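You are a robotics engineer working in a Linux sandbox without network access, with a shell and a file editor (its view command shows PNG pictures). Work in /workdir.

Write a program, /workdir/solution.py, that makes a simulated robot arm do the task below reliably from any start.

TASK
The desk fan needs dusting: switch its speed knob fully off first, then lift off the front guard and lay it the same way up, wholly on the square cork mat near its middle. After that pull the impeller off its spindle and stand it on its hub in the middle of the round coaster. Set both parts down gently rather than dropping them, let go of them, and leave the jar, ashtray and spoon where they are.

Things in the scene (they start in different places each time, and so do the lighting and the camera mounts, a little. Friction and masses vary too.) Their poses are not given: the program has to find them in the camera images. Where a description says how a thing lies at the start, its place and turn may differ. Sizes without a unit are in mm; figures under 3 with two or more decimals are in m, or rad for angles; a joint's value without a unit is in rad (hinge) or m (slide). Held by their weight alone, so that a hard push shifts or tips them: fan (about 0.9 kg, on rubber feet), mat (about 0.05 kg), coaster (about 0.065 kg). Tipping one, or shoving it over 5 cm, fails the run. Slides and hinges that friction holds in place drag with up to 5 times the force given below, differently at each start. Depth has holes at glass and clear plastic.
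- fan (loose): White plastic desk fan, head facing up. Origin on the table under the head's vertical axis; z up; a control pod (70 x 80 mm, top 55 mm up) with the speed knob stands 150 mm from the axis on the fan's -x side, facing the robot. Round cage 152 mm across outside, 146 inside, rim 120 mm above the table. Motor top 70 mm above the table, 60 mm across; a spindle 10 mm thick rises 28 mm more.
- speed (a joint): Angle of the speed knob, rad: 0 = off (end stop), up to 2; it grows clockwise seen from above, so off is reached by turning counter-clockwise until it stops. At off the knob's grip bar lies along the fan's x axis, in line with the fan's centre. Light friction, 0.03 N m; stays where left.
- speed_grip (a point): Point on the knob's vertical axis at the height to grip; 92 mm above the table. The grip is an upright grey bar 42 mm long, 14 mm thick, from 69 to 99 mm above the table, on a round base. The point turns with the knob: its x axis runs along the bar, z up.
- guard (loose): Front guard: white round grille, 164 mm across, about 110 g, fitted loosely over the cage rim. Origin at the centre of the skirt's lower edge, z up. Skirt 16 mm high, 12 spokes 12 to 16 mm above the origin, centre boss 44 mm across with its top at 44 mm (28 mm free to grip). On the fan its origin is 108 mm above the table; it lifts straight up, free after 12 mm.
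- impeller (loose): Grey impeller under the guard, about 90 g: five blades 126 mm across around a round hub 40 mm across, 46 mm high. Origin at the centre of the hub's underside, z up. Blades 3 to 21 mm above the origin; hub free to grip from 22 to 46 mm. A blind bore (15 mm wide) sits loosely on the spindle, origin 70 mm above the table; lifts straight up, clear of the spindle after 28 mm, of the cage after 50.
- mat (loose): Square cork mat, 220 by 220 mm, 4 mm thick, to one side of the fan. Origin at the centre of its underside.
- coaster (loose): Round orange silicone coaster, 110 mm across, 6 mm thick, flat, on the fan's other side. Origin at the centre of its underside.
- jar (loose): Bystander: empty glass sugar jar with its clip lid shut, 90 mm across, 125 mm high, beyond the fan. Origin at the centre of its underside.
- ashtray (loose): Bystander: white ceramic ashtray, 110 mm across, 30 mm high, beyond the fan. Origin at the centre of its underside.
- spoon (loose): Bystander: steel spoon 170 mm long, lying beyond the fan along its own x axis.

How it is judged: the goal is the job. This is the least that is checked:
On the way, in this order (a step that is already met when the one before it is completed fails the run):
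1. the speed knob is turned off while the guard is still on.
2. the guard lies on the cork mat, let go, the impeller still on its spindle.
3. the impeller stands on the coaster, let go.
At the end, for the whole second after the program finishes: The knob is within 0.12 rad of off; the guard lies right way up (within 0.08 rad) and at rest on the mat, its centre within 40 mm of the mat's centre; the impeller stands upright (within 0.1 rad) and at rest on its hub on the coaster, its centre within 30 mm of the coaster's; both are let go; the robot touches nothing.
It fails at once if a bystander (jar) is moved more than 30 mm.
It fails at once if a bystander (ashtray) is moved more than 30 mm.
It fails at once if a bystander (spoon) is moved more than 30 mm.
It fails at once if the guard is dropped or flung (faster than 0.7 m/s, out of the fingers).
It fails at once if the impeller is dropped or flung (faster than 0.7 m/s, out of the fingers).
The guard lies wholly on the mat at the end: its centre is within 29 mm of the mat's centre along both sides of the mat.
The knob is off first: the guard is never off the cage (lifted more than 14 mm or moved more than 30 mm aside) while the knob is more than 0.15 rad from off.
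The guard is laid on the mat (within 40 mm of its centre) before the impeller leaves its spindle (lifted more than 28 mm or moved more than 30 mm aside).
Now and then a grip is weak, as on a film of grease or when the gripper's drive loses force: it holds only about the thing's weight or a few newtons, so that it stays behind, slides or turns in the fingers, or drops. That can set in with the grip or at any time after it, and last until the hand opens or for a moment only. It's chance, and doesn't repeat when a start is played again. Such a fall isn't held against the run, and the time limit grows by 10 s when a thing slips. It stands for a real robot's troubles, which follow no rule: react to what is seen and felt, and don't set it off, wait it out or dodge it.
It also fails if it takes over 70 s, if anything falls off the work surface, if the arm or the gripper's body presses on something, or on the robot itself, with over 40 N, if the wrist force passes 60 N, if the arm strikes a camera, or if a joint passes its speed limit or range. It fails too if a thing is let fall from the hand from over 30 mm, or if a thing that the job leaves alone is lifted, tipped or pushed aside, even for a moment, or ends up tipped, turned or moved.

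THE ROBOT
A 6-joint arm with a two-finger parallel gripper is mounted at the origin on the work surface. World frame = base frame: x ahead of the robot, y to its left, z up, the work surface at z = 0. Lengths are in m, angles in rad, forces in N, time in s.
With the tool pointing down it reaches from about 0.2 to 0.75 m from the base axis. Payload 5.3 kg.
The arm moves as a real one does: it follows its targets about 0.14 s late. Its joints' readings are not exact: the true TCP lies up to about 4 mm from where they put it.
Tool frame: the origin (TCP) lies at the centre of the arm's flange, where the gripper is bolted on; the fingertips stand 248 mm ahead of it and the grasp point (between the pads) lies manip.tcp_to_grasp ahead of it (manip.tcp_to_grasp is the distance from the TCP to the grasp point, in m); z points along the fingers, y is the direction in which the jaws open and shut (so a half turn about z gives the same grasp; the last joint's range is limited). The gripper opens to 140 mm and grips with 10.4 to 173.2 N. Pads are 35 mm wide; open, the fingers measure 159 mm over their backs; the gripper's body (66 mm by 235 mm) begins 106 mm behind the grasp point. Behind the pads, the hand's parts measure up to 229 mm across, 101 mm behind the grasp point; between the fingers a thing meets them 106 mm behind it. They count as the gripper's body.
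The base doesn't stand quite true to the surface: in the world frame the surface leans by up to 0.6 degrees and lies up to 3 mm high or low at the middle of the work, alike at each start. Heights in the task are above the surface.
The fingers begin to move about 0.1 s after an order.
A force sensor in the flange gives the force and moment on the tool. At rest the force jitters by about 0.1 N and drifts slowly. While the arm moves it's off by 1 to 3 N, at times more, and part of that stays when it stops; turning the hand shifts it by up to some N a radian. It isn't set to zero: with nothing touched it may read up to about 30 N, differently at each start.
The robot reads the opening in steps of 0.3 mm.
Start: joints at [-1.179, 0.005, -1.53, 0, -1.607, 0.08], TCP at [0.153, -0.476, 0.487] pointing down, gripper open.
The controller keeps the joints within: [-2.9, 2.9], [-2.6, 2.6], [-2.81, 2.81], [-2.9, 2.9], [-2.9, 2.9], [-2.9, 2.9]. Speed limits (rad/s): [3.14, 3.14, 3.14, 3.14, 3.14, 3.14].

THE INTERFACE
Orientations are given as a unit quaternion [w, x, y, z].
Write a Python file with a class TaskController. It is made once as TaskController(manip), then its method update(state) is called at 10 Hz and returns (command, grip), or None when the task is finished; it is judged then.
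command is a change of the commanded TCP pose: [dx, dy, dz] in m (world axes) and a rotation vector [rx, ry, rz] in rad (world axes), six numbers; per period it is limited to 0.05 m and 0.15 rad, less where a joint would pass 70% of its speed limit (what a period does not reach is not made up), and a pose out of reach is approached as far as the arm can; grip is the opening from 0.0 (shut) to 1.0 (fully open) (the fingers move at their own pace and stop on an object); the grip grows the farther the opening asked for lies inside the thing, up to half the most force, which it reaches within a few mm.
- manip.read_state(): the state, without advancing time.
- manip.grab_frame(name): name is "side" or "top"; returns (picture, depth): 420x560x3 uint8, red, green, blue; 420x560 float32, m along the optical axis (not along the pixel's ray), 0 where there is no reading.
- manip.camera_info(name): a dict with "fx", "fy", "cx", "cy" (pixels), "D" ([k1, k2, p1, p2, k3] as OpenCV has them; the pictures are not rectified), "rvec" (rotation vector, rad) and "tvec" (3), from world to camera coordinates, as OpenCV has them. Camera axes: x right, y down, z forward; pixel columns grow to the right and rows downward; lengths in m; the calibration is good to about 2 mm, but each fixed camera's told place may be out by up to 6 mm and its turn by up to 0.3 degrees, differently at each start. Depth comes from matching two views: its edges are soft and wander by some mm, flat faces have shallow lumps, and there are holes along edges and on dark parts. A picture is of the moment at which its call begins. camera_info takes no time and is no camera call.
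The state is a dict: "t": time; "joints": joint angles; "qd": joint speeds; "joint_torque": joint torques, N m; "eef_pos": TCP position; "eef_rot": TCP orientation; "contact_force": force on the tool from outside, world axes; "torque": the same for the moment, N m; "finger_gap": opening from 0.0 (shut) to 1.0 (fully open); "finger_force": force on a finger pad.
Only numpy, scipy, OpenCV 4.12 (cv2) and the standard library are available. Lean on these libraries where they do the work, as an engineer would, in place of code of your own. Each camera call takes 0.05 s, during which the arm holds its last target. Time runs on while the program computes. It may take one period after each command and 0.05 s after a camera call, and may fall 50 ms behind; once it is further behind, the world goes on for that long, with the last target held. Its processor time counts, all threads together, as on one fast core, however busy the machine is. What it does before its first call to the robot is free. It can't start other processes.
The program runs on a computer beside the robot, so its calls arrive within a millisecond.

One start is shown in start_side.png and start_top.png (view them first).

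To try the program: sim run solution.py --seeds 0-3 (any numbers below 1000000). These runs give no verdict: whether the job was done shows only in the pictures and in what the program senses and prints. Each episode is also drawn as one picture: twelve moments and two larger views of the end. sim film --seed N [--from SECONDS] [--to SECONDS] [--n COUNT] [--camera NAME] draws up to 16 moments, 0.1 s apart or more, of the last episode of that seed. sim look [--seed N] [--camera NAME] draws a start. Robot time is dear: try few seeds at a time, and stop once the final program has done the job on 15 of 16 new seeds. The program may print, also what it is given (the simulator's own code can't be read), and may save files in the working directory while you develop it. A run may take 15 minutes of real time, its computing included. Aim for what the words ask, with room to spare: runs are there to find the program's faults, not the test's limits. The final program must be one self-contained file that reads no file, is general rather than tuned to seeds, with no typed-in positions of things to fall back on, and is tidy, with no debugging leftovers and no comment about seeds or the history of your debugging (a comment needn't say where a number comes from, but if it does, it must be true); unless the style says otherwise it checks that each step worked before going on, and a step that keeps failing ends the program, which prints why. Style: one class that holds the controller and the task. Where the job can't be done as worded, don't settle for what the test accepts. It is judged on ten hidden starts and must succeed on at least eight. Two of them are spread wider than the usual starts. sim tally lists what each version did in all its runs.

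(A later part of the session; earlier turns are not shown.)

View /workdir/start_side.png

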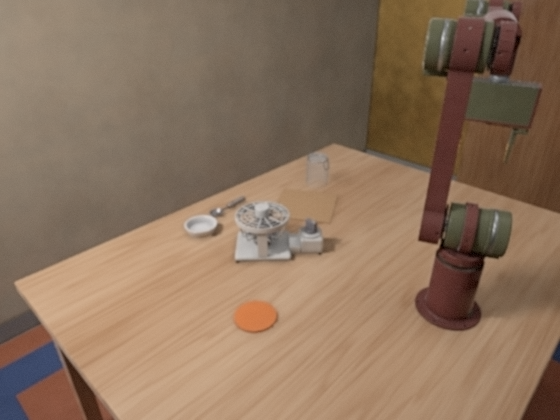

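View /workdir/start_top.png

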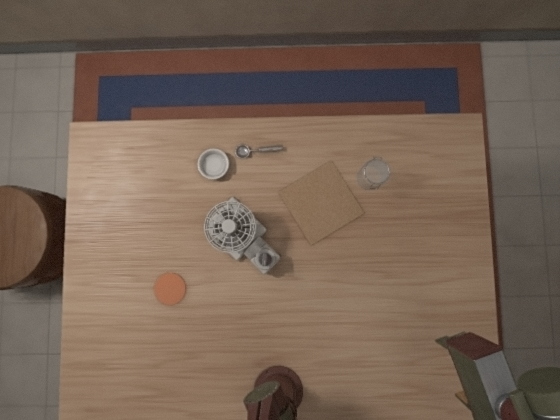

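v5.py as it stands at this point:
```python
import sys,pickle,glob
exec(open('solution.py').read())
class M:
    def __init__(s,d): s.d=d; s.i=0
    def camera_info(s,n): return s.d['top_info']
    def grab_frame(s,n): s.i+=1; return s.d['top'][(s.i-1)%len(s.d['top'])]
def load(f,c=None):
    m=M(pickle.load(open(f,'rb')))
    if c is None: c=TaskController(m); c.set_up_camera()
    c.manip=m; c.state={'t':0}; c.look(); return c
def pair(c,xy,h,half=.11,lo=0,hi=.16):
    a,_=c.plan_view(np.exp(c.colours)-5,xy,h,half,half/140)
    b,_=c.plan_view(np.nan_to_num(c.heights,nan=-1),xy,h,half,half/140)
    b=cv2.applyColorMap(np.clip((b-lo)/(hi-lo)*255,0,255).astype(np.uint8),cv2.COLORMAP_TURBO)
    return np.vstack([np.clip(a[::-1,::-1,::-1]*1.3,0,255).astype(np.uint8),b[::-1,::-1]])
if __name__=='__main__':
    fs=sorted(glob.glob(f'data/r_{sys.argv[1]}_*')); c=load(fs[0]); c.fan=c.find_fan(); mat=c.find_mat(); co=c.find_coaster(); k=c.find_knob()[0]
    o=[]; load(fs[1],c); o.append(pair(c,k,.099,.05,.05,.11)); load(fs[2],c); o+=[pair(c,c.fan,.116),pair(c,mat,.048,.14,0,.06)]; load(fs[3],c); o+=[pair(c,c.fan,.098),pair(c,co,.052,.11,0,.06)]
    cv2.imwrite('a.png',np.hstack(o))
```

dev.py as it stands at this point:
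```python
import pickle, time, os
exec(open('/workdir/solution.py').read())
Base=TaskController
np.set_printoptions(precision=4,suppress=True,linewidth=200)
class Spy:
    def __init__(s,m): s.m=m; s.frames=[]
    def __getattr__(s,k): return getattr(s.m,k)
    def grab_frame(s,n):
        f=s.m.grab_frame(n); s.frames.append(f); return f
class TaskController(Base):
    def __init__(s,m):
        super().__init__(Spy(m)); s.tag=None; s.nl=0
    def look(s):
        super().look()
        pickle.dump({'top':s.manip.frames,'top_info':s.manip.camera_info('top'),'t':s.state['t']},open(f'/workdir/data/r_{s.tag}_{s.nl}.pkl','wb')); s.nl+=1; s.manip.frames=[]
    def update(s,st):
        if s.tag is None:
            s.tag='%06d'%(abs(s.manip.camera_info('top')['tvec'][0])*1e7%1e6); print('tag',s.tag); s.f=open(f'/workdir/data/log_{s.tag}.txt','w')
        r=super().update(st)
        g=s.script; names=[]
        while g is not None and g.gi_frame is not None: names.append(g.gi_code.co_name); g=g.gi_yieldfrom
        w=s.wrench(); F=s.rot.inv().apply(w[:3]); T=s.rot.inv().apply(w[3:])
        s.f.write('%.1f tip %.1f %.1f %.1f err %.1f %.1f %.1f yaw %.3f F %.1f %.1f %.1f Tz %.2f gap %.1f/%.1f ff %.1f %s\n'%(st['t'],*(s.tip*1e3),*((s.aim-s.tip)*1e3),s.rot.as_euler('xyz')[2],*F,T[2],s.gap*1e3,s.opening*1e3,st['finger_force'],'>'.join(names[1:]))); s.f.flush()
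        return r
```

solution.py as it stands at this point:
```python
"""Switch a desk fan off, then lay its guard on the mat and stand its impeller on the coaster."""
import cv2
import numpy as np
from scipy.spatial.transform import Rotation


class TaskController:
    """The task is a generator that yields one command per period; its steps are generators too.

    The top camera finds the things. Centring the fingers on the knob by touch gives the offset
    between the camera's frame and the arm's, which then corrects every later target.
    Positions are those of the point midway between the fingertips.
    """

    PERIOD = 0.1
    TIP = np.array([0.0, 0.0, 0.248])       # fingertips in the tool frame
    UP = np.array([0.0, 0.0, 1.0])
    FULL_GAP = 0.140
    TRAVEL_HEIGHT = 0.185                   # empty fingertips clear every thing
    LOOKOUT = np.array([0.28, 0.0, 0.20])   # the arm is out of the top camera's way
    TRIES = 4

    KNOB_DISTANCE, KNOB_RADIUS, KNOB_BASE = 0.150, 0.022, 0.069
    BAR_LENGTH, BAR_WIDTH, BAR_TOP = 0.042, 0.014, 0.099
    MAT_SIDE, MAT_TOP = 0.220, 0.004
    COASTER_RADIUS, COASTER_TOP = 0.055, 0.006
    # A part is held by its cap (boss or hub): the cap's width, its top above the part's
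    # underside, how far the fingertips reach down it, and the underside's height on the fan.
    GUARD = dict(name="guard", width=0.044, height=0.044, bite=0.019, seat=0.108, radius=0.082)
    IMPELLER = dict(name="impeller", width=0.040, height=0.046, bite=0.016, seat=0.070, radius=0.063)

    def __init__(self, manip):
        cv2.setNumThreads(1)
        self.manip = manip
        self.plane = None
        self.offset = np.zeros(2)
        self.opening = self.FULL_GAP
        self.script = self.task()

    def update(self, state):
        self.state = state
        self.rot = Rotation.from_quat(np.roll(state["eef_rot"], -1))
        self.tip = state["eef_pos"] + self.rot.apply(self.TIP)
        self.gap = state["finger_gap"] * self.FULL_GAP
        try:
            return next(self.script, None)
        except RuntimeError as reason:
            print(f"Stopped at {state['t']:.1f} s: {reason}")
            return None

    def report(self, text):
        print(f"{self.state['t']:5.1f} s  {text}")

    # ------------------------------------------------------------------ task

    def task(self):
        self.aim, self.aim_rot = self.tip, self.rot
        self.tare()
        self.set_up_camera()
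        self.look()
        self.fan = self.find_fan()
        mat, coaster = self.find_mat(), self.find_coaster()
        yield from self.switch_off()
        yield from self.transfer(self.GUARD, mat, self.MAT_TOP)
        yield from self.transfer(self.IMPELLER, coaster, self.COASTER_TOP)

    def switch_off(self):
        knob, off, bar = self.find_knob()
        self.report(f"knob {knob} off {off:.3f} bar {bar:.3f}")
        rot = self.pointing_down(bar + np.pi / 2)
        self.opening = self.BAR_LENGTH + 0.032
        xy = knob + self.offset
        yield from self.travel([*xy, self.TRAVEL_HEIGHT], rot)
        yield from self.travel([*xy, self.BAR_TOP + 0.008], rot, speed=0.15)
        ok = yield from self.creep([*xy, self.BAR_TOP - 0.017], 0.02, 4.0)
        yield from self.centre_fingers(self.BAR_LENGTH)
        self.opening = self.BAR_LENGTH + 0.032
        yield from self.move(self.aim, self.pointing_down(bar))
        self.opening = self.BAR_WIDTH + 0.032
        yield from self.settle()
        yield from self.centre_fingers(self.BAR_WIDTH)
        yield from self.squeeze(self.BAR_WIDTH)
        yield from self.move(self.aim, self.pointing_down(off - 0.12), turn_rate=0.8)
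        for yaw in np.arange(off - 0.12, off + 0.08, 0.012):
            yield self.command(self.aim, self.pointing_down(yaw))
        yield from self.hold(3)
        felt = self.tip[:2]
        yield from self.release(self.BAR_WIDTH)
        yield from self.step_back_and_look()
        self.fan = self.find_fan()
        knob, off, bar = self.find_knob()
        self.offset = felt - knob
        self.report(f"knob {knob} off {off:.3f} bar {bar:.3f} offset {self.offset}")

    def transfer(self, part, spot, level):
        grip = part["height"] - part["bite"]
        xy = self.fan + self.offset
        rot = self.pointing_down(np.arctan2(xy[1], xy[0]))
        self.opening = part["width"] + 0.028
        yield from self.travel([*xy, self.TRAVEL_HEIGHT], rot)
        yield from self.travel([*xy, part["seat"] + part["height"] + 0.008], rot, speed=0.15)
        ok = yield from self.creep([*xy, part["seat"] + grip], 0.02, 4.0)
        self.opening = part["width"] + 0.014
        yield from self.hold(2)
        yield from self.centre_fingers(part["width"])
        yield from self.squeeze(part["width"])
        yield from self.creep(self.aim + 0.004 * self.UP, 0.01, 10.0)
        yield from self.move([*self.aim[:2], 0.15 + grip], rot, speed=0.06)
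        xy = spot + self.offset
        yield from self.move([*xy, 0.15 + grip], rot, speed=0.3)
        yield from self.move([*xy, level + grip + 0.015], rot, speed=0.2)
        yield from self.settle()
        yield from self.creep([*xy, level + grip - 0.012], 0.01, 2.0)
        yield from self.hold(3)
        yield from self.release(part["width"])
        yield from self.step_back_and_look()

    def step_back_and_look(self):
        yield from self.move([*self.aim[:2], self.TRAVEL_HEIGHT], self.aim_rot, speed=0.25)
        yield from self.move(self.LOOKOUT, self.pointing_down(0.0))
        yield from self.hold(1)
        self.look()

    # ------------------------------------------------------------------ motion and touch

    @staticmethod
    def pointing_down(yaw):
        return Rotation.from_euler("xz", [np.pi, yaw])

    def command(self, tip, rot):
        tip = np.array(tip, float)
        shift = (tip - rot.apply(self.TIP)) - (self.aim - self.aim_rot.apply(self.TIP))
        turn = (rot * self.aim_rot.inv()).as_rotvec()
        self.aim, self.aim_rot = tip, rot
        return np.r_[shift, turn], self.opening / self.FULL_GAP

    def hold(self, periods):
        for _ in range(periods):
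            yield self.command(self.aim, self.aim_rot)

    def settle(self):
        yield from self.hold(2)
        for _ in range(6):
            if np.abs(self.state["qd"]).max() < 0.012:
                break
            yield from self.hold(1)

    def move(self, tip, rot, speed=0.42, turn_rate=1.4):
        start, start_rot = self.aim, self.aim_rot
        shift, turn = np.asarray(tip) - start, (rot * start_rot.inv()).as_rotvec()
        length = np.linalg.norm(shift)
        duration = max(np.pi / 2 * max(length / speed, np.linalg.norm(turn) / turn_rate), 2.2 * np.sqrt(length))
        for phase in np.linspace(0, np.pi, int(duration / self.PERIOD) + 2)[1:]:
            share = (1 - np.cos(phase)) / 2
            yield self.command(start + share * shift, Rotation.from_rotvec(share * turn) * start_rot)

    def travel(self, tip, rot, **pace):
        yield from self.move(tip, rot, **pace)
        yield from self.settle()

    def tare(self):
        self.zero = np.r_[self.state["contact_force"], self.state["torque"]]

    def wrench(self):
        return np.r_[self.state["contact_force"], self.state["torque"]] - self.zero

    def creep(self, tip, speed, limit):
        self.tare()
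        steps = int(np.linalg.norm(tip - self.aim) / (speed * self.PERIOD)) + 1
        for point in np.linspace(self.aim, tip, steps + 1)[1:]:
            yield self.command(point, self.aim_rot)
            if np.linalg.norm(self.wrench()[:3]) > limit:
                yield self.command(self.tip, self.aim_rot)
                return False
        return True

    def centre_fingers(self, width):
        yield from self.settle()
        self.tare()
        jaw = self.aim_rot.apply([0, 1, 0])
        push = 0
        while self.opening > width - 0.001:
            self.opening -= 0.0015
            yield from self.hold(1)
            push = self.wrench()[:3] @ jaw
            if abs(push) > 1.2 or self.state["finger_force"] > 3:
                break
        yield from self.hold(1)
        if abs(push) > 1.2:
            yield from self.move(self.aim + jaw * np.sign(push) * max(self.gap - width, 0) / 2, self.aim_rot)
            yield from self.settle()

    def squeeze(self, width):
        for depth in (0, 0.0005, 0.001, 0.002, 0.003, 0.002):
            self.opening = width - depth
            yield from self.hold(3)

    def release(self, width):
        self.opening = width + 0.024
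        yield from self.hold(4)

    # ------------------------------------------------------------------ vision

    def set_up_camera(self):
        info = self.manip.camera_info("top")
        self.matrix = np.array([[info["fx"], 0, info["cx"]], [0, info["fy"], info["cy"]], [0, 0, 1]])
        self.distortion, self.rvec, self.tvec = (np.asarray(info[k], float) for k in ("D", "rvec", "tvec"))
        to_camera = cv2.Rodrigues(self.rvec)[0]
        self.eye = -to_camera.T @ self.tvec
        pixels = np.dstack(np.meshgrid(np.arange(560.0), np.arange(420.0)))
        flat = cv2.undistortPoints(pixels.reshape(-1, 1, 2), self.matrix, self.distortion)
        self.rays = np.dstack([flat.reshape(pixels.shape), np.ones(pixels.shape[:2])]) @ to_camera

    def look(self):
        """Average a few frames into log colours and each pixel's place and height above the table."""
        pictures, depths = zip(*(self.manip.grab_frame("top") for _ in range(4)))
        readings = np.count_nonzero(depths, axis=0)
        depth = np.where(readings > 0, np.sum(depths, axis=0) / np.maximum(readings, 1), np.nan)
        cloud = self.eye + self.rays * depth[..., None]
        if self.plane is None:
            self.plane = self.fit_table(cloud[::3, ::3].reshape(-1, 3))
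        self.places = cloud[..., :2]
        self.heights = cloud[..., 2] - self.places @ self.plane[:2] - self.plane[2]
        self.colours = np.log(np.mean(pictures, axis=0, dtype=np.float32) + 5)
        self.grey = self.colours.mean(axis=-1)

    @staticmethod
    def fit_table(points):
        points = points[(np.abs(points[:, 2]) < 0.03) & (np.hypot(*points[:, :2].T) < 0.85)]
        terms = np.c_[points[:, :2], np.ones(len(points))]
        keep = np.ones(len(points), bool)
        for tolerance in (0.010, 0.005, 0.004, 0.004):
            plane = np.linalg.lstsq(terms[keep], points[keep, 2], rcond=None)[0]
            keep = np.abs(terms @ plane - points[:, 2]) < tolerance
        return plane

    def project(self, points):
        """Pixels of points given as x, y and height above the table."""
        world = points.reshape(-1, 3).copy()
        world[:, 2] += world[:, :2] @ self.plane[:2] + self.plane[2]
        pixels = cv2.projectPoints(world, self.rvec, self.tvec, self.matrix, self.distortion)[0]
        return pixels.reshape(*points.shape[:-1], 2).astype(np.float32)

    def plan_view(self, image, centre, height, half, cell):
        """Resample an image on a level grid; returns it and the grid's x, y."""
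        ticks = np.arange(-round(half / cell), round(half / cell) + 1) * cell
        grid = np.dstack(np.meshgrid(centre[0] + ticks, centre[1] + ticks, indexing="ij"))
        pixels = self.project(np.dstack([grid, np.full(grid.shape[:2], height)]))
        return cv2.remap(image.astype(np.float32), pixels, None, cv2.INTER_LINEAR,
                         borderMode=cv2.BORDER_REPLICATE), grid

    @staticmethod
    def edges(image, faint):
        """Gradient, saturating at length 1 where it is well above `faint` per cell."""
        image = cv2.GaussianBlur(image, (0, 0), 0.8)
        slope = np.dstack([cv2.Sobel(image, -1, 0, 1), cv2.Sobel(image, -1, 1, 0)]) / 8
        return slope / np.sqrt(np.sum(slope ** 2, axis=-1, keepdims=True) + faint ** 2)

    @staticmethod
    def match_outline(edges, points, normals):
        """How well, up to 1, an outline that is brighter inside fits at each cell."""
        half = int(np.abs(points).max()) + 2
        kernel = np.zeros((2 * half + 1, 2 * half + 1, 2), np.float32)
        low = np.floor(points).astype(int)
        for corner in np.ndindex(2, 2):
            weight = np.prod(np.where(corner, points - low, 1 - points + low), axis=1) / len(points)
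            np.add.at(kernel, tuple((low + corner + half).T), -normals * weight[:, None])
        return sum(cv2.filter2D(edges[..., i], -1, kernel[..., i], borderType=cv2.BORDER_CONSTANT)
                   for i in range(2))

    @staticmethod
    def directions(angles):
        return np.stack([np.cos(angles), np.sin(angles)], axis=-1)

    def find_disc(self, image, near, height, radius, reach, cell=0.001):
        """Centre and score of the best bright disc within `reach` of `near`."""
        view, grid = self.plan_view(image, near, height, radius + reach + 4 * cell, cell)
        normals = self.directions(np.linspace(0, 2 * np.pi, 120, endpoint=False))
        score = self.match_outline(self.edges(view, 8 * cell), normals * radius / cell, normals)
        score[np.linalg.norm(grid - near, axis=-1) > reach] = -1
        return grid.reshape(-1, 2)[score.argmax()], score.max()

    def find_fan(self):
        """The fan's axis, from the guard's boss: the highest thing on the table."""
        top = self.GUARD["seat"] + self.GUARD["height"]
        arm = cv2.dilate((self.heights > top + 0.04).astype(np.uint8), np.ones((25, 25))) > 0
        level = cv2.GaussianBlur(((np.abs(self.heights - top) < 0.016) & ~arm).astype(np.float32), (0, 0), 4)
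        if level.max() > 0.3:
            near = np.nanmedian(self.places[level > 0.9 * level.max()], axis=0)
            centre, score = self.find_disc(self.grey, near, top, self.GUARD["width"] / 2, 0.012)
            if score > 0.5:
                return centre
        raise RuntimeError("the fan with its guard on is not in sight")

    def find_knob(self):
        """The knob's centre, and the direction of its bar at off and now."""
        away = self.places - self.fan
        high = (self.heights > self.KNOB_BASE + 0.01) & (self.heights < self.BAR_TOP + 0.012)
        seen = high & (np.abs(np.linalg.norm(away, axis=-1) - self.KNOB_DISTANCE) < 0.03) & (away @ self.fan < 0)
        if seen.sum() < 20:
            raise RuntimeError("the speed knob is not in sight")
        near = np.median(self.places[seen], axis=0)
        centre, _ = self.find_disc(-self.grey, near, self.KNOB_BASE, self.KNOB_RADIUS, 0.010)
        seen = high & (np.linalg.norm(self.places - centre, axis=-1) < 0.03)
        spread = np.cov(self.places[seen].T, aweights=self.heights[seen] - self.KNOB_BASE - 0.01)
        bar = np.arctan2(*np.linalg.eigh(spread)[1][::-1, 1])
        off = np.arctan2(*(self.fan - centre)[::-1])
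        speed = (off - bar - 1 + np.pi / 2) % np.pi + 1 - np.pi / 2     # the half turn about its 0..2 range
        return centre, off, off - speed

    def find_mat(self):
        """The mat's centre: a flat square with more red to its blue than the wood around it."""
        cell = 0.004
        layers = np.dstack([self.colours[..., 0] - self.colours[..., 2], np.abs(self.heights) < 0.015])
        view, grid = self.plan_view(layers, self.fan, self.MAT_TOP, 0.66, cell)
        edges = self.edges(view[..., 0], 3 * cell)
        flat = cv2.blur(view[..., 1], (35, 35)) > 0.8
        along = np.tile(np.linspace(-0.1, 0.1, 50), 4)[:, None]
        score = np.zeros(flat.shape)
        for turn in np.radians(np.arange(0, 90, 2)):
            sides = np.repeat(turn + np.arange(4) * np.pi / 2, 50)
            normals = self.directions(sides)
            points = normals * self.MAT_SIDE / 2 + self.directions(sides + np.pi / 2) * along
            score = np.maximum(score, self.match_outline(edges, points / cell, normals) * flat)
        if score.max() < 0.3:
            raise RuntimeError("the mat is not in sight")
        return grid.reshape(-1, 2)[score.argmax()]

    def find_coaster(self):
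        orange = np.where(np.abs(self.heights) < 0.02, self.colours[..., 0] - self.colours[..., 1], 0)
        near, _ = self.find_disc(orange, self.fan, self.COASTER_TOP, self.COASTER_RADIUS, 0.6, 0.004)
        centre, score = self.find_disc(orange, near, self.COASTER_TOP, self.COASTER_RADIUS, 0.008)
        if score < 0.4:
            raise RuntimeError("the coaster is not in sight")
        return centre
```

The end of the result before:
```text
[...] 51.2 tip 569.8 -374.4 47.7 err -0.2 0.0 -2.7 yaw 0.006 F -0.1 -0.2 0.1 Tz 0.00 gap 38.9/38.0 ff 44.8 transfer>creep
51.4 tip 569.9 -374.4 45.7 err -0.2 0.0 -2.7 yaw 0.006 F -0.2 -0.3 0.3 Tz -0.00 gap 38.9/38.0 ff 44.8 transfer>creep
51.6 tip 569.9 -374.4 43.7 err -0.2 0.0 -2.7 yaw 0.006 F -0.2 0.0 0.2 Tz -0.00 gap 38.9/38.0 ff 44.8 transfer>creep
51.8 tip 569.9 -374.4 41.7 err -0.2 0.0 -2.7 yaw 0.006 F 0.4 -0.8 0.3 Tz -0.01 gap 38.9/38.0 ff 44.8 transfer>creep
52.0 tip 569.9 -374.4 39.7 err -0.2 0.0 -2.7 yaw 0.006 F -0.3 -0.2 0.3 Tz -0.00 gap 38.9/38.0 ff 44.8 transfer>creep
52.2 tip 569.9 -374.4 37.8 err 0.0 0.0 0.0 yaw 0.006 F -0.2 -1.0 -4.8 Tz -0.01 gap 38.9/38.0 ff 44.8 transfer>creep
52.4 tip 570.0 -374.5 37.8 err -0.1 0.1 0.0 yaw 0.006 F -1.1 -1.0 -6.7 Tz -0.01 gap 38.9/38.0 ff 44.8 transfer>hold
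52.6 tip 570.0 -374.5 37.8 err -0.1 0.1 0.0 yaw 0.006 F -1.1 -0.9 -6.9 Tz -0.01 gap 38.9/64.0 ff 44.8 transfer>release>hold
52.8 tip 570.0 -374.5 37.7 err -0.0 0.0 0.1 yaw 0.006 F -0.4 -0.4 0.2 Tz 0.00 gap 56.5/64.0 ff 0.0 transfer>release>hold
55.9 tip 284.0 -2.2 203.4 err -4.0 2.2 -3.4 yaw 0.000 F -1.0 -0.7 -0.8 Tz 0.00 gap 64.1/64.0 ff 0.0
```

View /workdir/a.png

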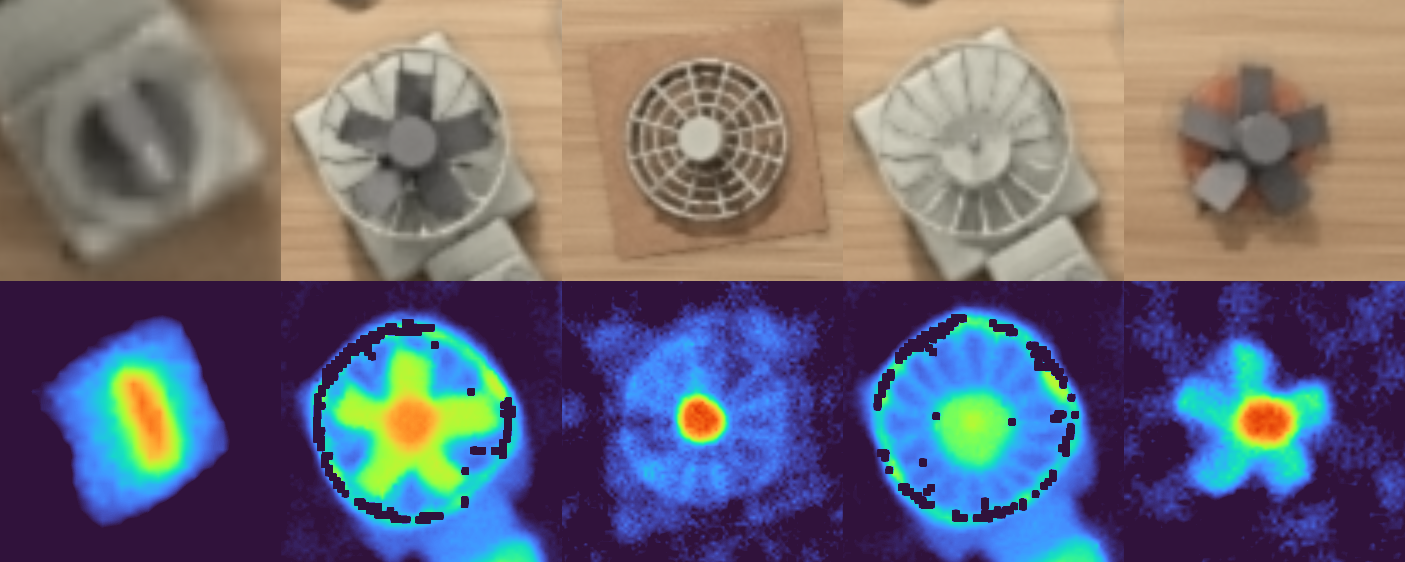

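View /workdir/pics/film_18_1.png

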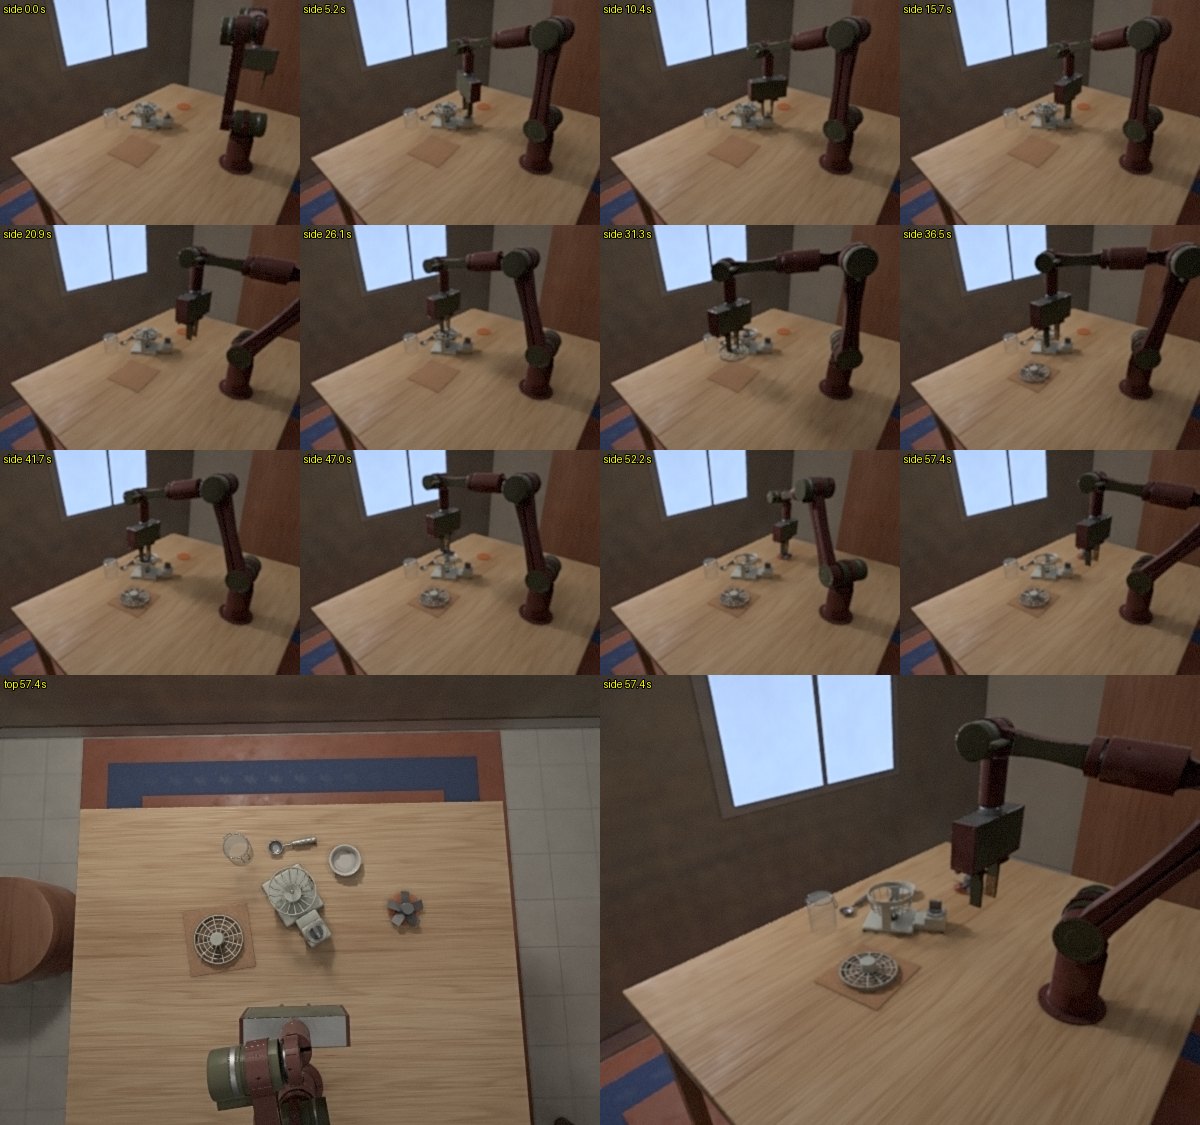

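```bash
cd /workdir; cat > v6.py <<'E'
from v5 import *
o=[]
for f in sorted(glob.glob('data/p_*'))+['data/r_005311_0.pkl','data/r_005311_1.pkl']:
    c=load(f); c.fan=c.find_fan(); k,off,bar=c.find_knob()
    v,g=c.plan_view(c.grey,k,.092,.03,.001)
    e=c.edges(cv2.GaussianBlur(v,(0,0),1),0.03); d=g-k
    res=[]
    for r in (.013,.016):
        m=np.linalg.norm(d,axis=-1)<r
        w,vec=np.linalg.eigh(e[m].T@e[m]); a=np.arctan2(vec[1,0],vec[0,0]); a=bar+(a-bar+np.pi/2)%np.pi-np.pi/2; res+=[a-bar,w[0]/w[1]]
    # constancy along the bar
    angs=bar+np.arange(-.6,.6,.02); sc=[]
    for t in angs:
        u=c.directions(t); n=c.directions(t+np.pi/2); m=(abs(d@u)<.016)&(abs(d@n)<.010)
        sc.append(np.mean((e[m]@u)**2)/np.mean((e[m]@n)**2))
    a2=angs[np.argmin(sc)]
    print(np.round([off-bar,*res,a2-bar],2))
    im,_=c.plan_view(np.exp(c.colours),k,.099,.035,.00025); im=np.clip(im[...,::-1]*1.6,0,255).astype(np.uint8).copy()
    for t,col in ((bar,(255,0,0)),(bar+res[0],(0,0,255))):
        u=c.directions(t)[::-1]*135; cv2.line(im,tuple((140-u).astype(int)),tuple((140+u).astype(int)),col,1)
    o.append(im)
cv2.imwrite('a.png',np.vstack([np.hstack(o[i:i+6]) for i in (0,6,12)]))
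E
python3 v6.py
```

View /workdir/a.png

```text
[1.13 0.04 0.08 0.04 0.16 0.02]
[ 1.02 -0.12  0.1  -0.16  0.21 -0.08]
[ 1.21 -0.03  0.11 -0.05  0.17  0.02]
[ 1.02 -0.05  0.05 -0.06  0.09 -0.04]
[1.11 0.12 0.07 0.09 0.18 0.12]
[ 0.75 -0.1   0.06 -0.11  0.06 -0.12]
[0.87 0.12 0.09 0.12 0.15 0.1 ]
[1.26 0.05 0.06 0.05 0.06 0.02]
[1.01 0.34 0.1  0.44 0.2  0.42]
[ 0.91 -0.22  0.04 -0.2   0.06 -0.2 ]
[1.12 0.08 0.08 0.12 0.13 0.04]
[ 1.25  0.04  0.13 -0.02  0.18  0.1 ]
[ 0.62 -0.06  0.14 -0.07  0.22 -0.06]
[ 1.02  0.03  0.05  0.03  0.09 -0.02]
[0.95 0.18 0.11 0.18 0.18 0.2 ]
[1.13 0.04 0.06 0.06 0.1  0.  ]
[ 1.02 -0.05  0.05 -0.06  0.09 -0.04]
[0.18 0.16 0.1  0.19 0.14 0.2 ]
```

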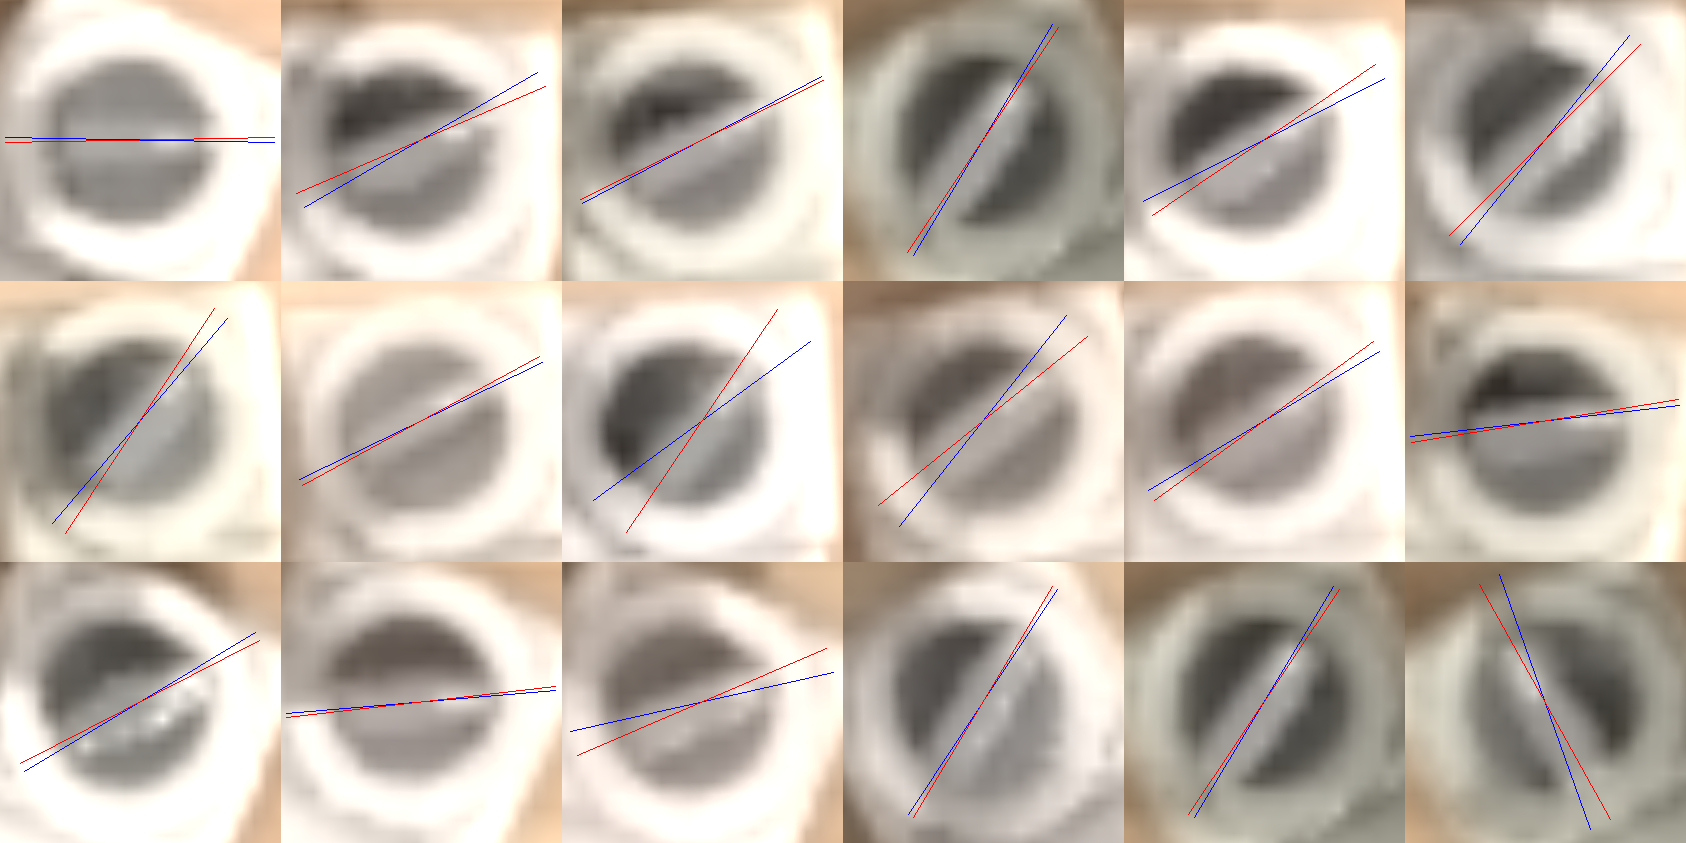

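```bash
cd /workdir; cat > edit.py <<'E'
s=open('solution.py').read()
a=s.index('    def task(self):'); b=s.index('    # ------------------------------------------------------------------ vision')
new='''    def task(self):
        self.aim, self.aim_rot = self.tip, self.rot
        self.attitude = np.array([0.0, 0.0, self.yaw])
        self.tare()
        self.set_up_camera()
        self.look()
        self.fan = self.find_fan()
        mat, coaster = self.find_mat(), self.find_coaster()
        yield from self.switch_off()
        yield from self.transfer(self.GUARD, np.r_[mat, self.MAT_TOP])
        yield from self.transfer(self.IMPELLER, np.r_[coaster, self.COASTER_TOP])
        self.report("done")

    def switch_off(self):
        """Turn the knob to its end stop; both the hand and the camera have to find it there."""
        knob, off, bar = self.find_knob()
        for _ in range(self.TRIES):
            self.report(f"the knob stands {off - bar:.2f} rad from off")
            half_turn = np.pi if np.arctan2(knob[1], knob[0]) - bar > 2.5 else 0.0    # the last joint's range
            gripped = yield from self.grip_bar(knob + self.offset, bar + half_turn)
            at_stop = gripped and (yield from self.turn_to_stop(off + half_turn))
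            felt = self.tip[:2]
            yield from self.release(self.BAR_WIDTH)
            yield from self.step_back_and_look()
            self.fan = self.find_fan()
            knob, off, bar = self.find_knob()
            if gripped:
                self.offset = felt - knob
            if at_stop and abs(off - bar) < 0.25:
                self.report(f"the knob is off (seen at {off - bar:.2f} rad)")
                return
        raise RuntimeError("the knob could not be turned off")

    def grip_bar(self, xy, yaw):
        """Centre the hand on the knob's bar, lengthwise and then across, and grip it."""
        self.opening = self.BAR_LENGTH + 0.032
        if not (yield from self.reach_over(np.r_[xy, self.BAR_TOP], [0, 0, yaw + np.pi / 2], 0.017)):
            return False
        yield from self.centre_fingers(self.BAR_LENGTH, 0.030)
        self.opening = self.BAR_LENGTH + 0.028
        yield from self.move(self.aim, [0, 0, yaw], ramp=3)
        yield from self.centre_fingers(self.BAR_WIDTH, 0.030)
        return (yield from self.squeeze(self.BAR_WIDTH))

    def turn_to_stop(self, off):
        """Turn counter-clockwise; True if the end stop is felt near `off`, the bar flat between the pads."""
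        self.tare()
        if self.attitude[2] < off - 0.08:
            yield from self.move(self.aim, [0, 0, off - 0.08], turn_rate=0.8, ramp=4,
                                 until=lambda: abs(self.wrench()[5]) > 0.45)
        friction = min(abs(self.wrench()[5]), 0.2)
        stopped = yield from self.move(self.aim, [0, 0, off + 0.12], turn_rate=0.12, ramp=1,
                                       until=lambda: abs(self.wrench()[5]) > friction + 0.2)
        error = (self.yaw - off + np.pi) % (2 * np.pi) - np.pi
        self.report(f"turned to {error:+.3f} rad past where off was seen")
        return stopped and abs(error) < 0.1 and abs(self.gap - self.BAR_WIDTH) < 0.0015

    def transfer(self, part, spot):
        """Bring a part to its spot, from the fan or from wherever it has slipped to."""
        self.backdrop = self.heights_without(part)
        cap, axis = self.find_part(part)
        for _ in range(self.TRIES):
            if (yield from self.pick(part, cap, axis)):
                yield from self.place(part, spot)
            yield from self.release(part["width"])
            yield from self.step_back_and_look()
            cap, axis = self.find_part(part)
            miss = cap - part["height"] * self.UP - spot
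            self.report(f"the {part['name']} is seen {np.round(miss * 1000)} mm from its spot")
            if np.hypot(*miss[:2]) < 0.015 and abs(miss[2]) < 0.007 and axis[2] > np.cos(0.15):
                return
        raise RuntimeError(f"the {part['name']} could not be set down on its spot")

    def pick(self, part, cap, axis):
        """Grip a part along its axis and lift it clear of everything; True if it came along."""
        cap = cap + np.r_[self.offset, 0]
        yaw = np.arctan2(cap[1], cap[0])
        tilt = Rotation.align_vectors([axis], [self.UP])[0].as_rotvec()
        self.opening = part["width"] + 0.026
        if not (yield from self.reach_over(cap, [*tilt[:2], yaw], part["bite"])):
            return False
        yield from self.centre_fingers(part["width"], 0.012)
        if not (yield from self.squeeze(part["width"])):
            return False
        self.tare()
        trouble = lambda: self.lost(part) or self.force() > 12
        yield from self.move(self.aim + 0.004 * self.UP, speed=0.014, ramp=1)
        height = max(self.CARRY_HEIGHT + part["height"] - part["bite"], self.aim[2] + 0.02)
        if (yield from self.move([*self.aim[:2], height], speed=0.10, until=trouble)):
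            self.report(f"the {part['name']} " + ("slipped" if self.lost(part) else "is caught"))
            return False
        return True

    def place(self, part, spot):
        """Carry the part over its spot and lower it until it is felt to rest there."""
        goal = spot + np.r_[self.offset, part["height"] - part["bite"]]
        level = [0, 0, self.attitude[2]]
        lost = lambda: self.lost(part)
        if ((yield from self.move([*goal[:2], self.aim[2]], level, speed=0.30, until=lost))
                or (yield from self.move(goal + 0.022 * self.UP, speed=0.22, until=lost))):
            self.report(f"the {part['name']} slipped")
            return
        yield from self.settle()
        self.tare()
        # A part that hangs askew touches early; the firmer first push lays it flat.
        if not (yield from self.move(goal + 0.005 * self.UP, speed=0.02, ramp=1, until=lambda: self.force() > 8)):
            yield from self.move(goal - 0.010 * self.UP, speed=0.01, ramp=1, until=lambda: self.wrench()[2] > 2)
        self.report(f"the {part['name']} is set down {1000 * (self.tip[2] - goal[2]):+.0f} mm from the expected height")

    def reach_over(self, top, attitude, depth):
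        """Bring the open fingers `depth` down around a thing's top; False if they meet something."""
        axis = -self.rotation(attitude).apply(self.UP)
        near = top + 0.008 * axis
        yield from self.move([*near[:2], max(self.TRAVEL_HEIGHT, near[2] + 0.02)], attitude)
        yield from self.move(near, speed=0.2, ramp=4)
        yield from self.settle()
        if np.linalg.norm(self.tip - self.aim) > 0.01:
            raise RuntimeError("the thing is out of the arm's reach")
        self.tare()
        blocked = yield from self.move(top - depth * axis, speed=0.02, ramp=1, until=lambda: self.force() > 4)
        if blocked:
            self.report("the fingers met something on the way down")
            yield from self.move(self.aim + 0.004 * axis, speed=0.02, ramp=1)
        return not blocked

    def step_back_and_look(self):
        yield from self.move([*self.aim[:2], max(self.TRAVEL_HEIGHT, self.aim[2] + 0.03)], speed=0.3, ramp=4)
        yield from self.move(self.LOOKOUT, [0, 0, 0])
        self.look()

    # ------------------------------------------------------------------ motion and touch

    @staticmethod
    def rotation(attitude):
        """The tool's orientation for a tilt about x and y and a yaw; all zero points down."""
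        return Rotation.from_rotvec([*attitude[:2], 0]) * Rotation.from_euler("xz", [np.pi, attitude[2]])

    def command(self, tip, attitude):
        rot = self.rotation(attitude)
        shift = (tip - rot.apply(self.TIP)) - (self.aim - self.aim_rot.apply(self.TIP))
        turn = (rot * self.aim_rot.inv()).as_rotvec()
        self.aim, self.aim_rot, self.attitude = tip, rot, attitude
        return np.r_[shift, turn], self.opening / self.FULL_GAP

    def hold(self, periods):
        for _ in range(periods):
            yield self.command(self.aim, self.attitude)

    def settle(self):
        yield from self.hold(2)
        for _ in range(6):
            if np.abs(self.state["qd"]).max() < 0.012:
                break
            yield from self.hold(1)

    def move(self, tip, attitude=None, speed=0.42, turn_rate=1.4, ramp=5, until=None):
        """Go straight, speeding up and slowing down over `ramp` periods; True if `until` stopped it."""
        start, start_attitude = self.aim, self.attitude
        shift = tip - start
        turn = np.zeros(3) if attitude is None else attitude - start_attitude
        duration = max(np.linalg.norm(shift) / speed, np.linalg.norm(turn) / turn_rate)
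        rates = np.convolve(np.ones(int(duration / self.PERIOD) + 1), np.ones(ramp))
        for share in np.cumsum(rates) / rates.sum():
            yield self.command(start + share * shift, start_attitude + share * turn)
            if until and until():
                # Take back the lead that the target has on the arm, where that can press on something.
                lead = (self.attitude[2] - self.yaw + np.pi) % (2 * np.pi) - np.pi
                if speed <= 0.1 or not shift.any():
                    yield self.command(self.tip if shift.any() else self.aim, self.attitude - lead * self.UP)
                return True
        return False

    def tare(self):
        self.zero = np.r_[self.state["contact_force"], self.state["torque"]]

    def wrench(self):
        return np.r_[self.state["contact_force"], self.state["torque"]] - self.zero

    def force(self):
        return np.linalg.norm(self.wrench()[:3])

    def centre_fingers(self, width, slack):
        """Close slowly on a thing; if one finger touches first, move the hand to halve the gap left."""
        self.opening = width + slack
        yield from self.settle()
        yield from self.hold(1)
        self.tare()
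        jaw = self.aim_rot.apply([0, 1, 0])
        while self.opening > width - 0.001 and self.state["finger_force"] < 4:
            self.opening -= 0.002
            yield from self.hold(1)
            push = self.wrench()[:3] @ jaw
            if abs(push) > 1.3:
                self.opening = max(self.opening, self.gap - 0.002)
                yield from self.hold(1)
                free = max(self.gap - width, 0)
                yield from self.move(self.aim + np.sign(push) * free / 2 * jaw, speed=0.03, ramp=2)
                yield from self.settle()
                return

    def squeeze(self, width):
        """Grip; True if a thing of that width is held firmly."""
        self.opening = width - 0.002
        for _ in range(6):
            yield from self.hold(1)
            if self.state["finger_force"] > 20 and abs(self.gap - width) < 0.002:
                return True
        self.report(f"poor grip: {self.state['finger_force']:.0f} N at {1000 * self.gap:.0f} mm")
        return False

    def lost(self, part):
        return self.state["finger_force"] < 1 and self.gap < part["width"] - 0.0012

    def release(self, width):
        self.opening = max(width + 0.024, self.opening)
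        yield from self.hold(3)

'''
s=s[:a]+new+s[b:]
s=s.replace('''        self.gap = state''','''        self.yaw = self.rot.as_euler("xyz")[2]
        self.gap = state''')
s=s.replace('''    LOOKOUT =''','''    CARRY_HEIGHT = 0.150                    # so does a carried part's underside
    LOOKOUT =''')
a=s.index('        seen = high & (np.linalg.norm(self.places - centre'); b=s.index('        off = np.arctan2(*(self.fan')
s=s[:a]+'''        view, grid = self.plan_view(self.grey, centre, (self.KNOB_BASE + self.BAR_TOP) / 2, 0.02, 0.001)
        slopes = self.edges(cv2.GaussianBlur(view, (0, 0), 1), 0.03)[np.linalg.norm(grid - centre, axis=-1) < 0.013]
        bar = np.arctan2(*np.linalg.eigh(slopes.T @ slopes)[1][::-1, 0])  # the way the shading changes least
'''+s[b:]
s+='''
    def heights_without(self, part):
        """The present heights, with the part on the fan cut away."""
        inside = np.linalg.norm(self.places - self.fan, axis=-1) < self.GUARD["radius"] + 0.01
        heights = np.nan_to_num(self.heights, nan=0.0)
        return np.where(inside, part["under"], heights)

    def find_part(self, part):
        """The middle of a part's cap and its axis. The cap is the highest plateau above the backdrop."""
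        disc = cv2.getStructuringElement(cv2.MORPH_ELLIPSE, (7, 7))
        heights = np.nan_to_num(self.heights, nan=0.0)
        arm = cv2.dilate((heights > 0.2).astype(np.uint8), np.ones((21, 21))) > 0
        heights = cv2.GaussianBlur(np.where((heights - self.backdrop > 0.010) & ~arm, heights, 0), (0, 0), 0.8)
        plateau = cv2.morphologyEx(heights, cv2.MORPH_OPEN, disc)
        if plateau.max() < 0.03:
            raise RuntimeError(f"the {part['name']} is not in sight")
        _, labels = cv2.connectedComponents((plateau > plateau.max() - 0.008).astype(np.uint8))
        cap = labels == labels.flat[plateau.argmax()]
        top = np.nanpercentile(self.heights[cap], 75)
        near = np.nanmean(self.places[cap], axis=0)
        centre, score = self.find_disc(self.grey, near, top, part["width"] / 2, 0.006)
        self.report(f"cap {near} {centre} {top:.4f} {score:.2f}")
        return np.r_[centre, top], self.UP
'''
s=s.replace('seat=0.108, radius=0.082','seat=0.108, under=0.116, radius=0.082').replace('seat=0.070, radius','seat=0.070, under=0.085, radius')
open('solution.py','w').write(s)
E
python3 edit.py; sim run dev.py --seeds 2-5
```

```text
seed 2: ran (43.58 s, 0.68 s of it while the program computed)
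  peaks (forces smoothed over 0.04 s; joint_speed as a share of its limit): {'wrist_N': 11.44, 'joint_speed': 0.42}
  printed:
    tag 355930
      0.0 s  the knob stands 1.14 rad from off
     13.8 s  turned to +0.029 rad past where off was seen
     15.7 s  the knob is off (seen at 0.06 rad)
     15.7 s  cap [0.5891 0.0883] [0.5881 0.0873] 0.1520 0.95
     25.8 s  the guard is set down +1 mm from the expected height
     28.4 s  cap [ 0.6298 -0.183 ] [ 0.6308 -0.187 ] 0.0472 0.94
     28.4 s  the guard is seen [ 0. -2. -1.] mm from its spot
     28.4 s  cap [0.5899 0.0897] [0.5879 0.0887] 0.1156 0.91
     39.5 s  the impeller is set down -1 mm from the expected height
     42.1 s  cap [0.4271 0.3904] [0.4281 0.3874] 0.0502 0.66
     42.1 s  the impeller is seen [ 2. -2. -2.] mm from its spot
     42.1 s  done
seed 3: ran (44.04 s, 0.74 s of it while the program computed)
  peaks (forces smoothed over 0.04 s; joint_speed as a share of its limit): {'wrist_N': 11.26, 'joint_speed': 0.42}
  printed:
    tag 134172
      0.0 s  the knob stands 1.23 rad from off
     14.2 s  turned to +0.019 rad past where off was seen
     16.1 s  the knob is off (seen at -0.01 rad)
     16.1 s  cap [0.6304 0.0488] [0.6314 0.0518] 0.1524 0.95
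     26.7 s  the guard is set down -1 mm from the expected height
     29.5 s  cap [0.549  0.3788] [0.547  0.3788] 0.0490 0.96
     29.5 s  the guard is seen [ 0. -1.  1.] mm from its spot
     29.5 s  cap [0.6294 0.0495] [0.6324 0.0515] 0.1141 0.86
     40.1 s  the impeller is set down +4 mm from the expected height
     42.5 s  cap [ 0.5702 -0.2277] [ 0.5742 -0.2257] 0.0524 0.91
     42.5 s  the impeller is seen [2. 2. 0.] mm from its spot
     42.5 s  done
seed 4: ran (43.22 s, 0.72 s of it while the program computed)
  peaks (forces smoothed over 0.04 s; joint_speed as a share of its limit): {'wrist_N': 10.25, 'joint_speed': 0.42}
  printed:
    tag 130325
      0.0 s  the knob stands 0.99 rad from off
     13.9 s  turned to +0.018 rad past where off was seen
     15.7 s  the knob is off (seen at 0.06 rad)
     15.7 s  cap [0.5801 0.0711] [0.5801 0.0721] 0.1527 0.95
     26.1 s  the guard is set down -0 mm from the expected height
     28.6 s  cap [0.3673 0.3384] [0.3683 0.3394] 0.0462 0.96
     28.6 s  the guard is seen [ 3.  0. -2.] mm from its spot
     28.6 s  cap [0.5788 0.069 ] [0.5828 0.073 ] 0.1165 0.79
     39.2 s  the impeller is set down +2 mm from the expected height
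     41.7 s  cap [ 0.5897 -0.2195] [ 0.5907 -0.2155] 0.0510 0.96
     41.7 s  the impeller is seen [-3.  2. -1.] mm from its spot
     41.7 s  done
seed 5: ran (57.08 s, 0.68 s of it while the program computed)
  peaks (forces smoothed over 0.04 s; joint_speed as a share of its limit): {'wrist_N': 14.92, 'joint_speed': 0.44}
  printed:
    tag 144425
      0.0 s  the knob stands 0.86 rad from off
     13.1 s  turned to -0.151 rad past where off was seen
     15.1 s  the knob stands 0.15 rad from off
     27.0 s  turned to +0.017 rad past where off was seen
     29.0 s  the knob is off (seen at 0.06 rad)
     29.0 s  cap [0.6677 0.0373] [0.6697 0.0353] 0.1530 0.95
     39.4 s  the guard is set down +3 mm from the expected height
     42.2 s  cap [ 0.6153 -0.3195] [ 0.6193 -0.3215] 0.0480 0.96
     42.2 s  the guard is seen [-1. -1.  0.] mm from its spot
     42.2 s  cap [0.6697 0.0375] [0.6707 0.0345] 0.1165 0.88
     53.2 s  the impeller is set down -0 mm from the expected height
     55.6 s  cap [0.4918 0.3096] [0.4928 0.3096] 0.0511 0.73
     55.6 s  the impeller is seen [ 2.  1. -1.] mm from its spot
     55.6 s  done
seed 2 drawn, picture: /workdir/pics/film_22_2.png
seed 3 drawn, picture: /workdir/pics/film_22_3.png
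seed 4 drawn, picture: /workdir/pics/film_22_4.png
seed 5 drawn, picture: /workdir/pics/film_22_5.png
4 run
```

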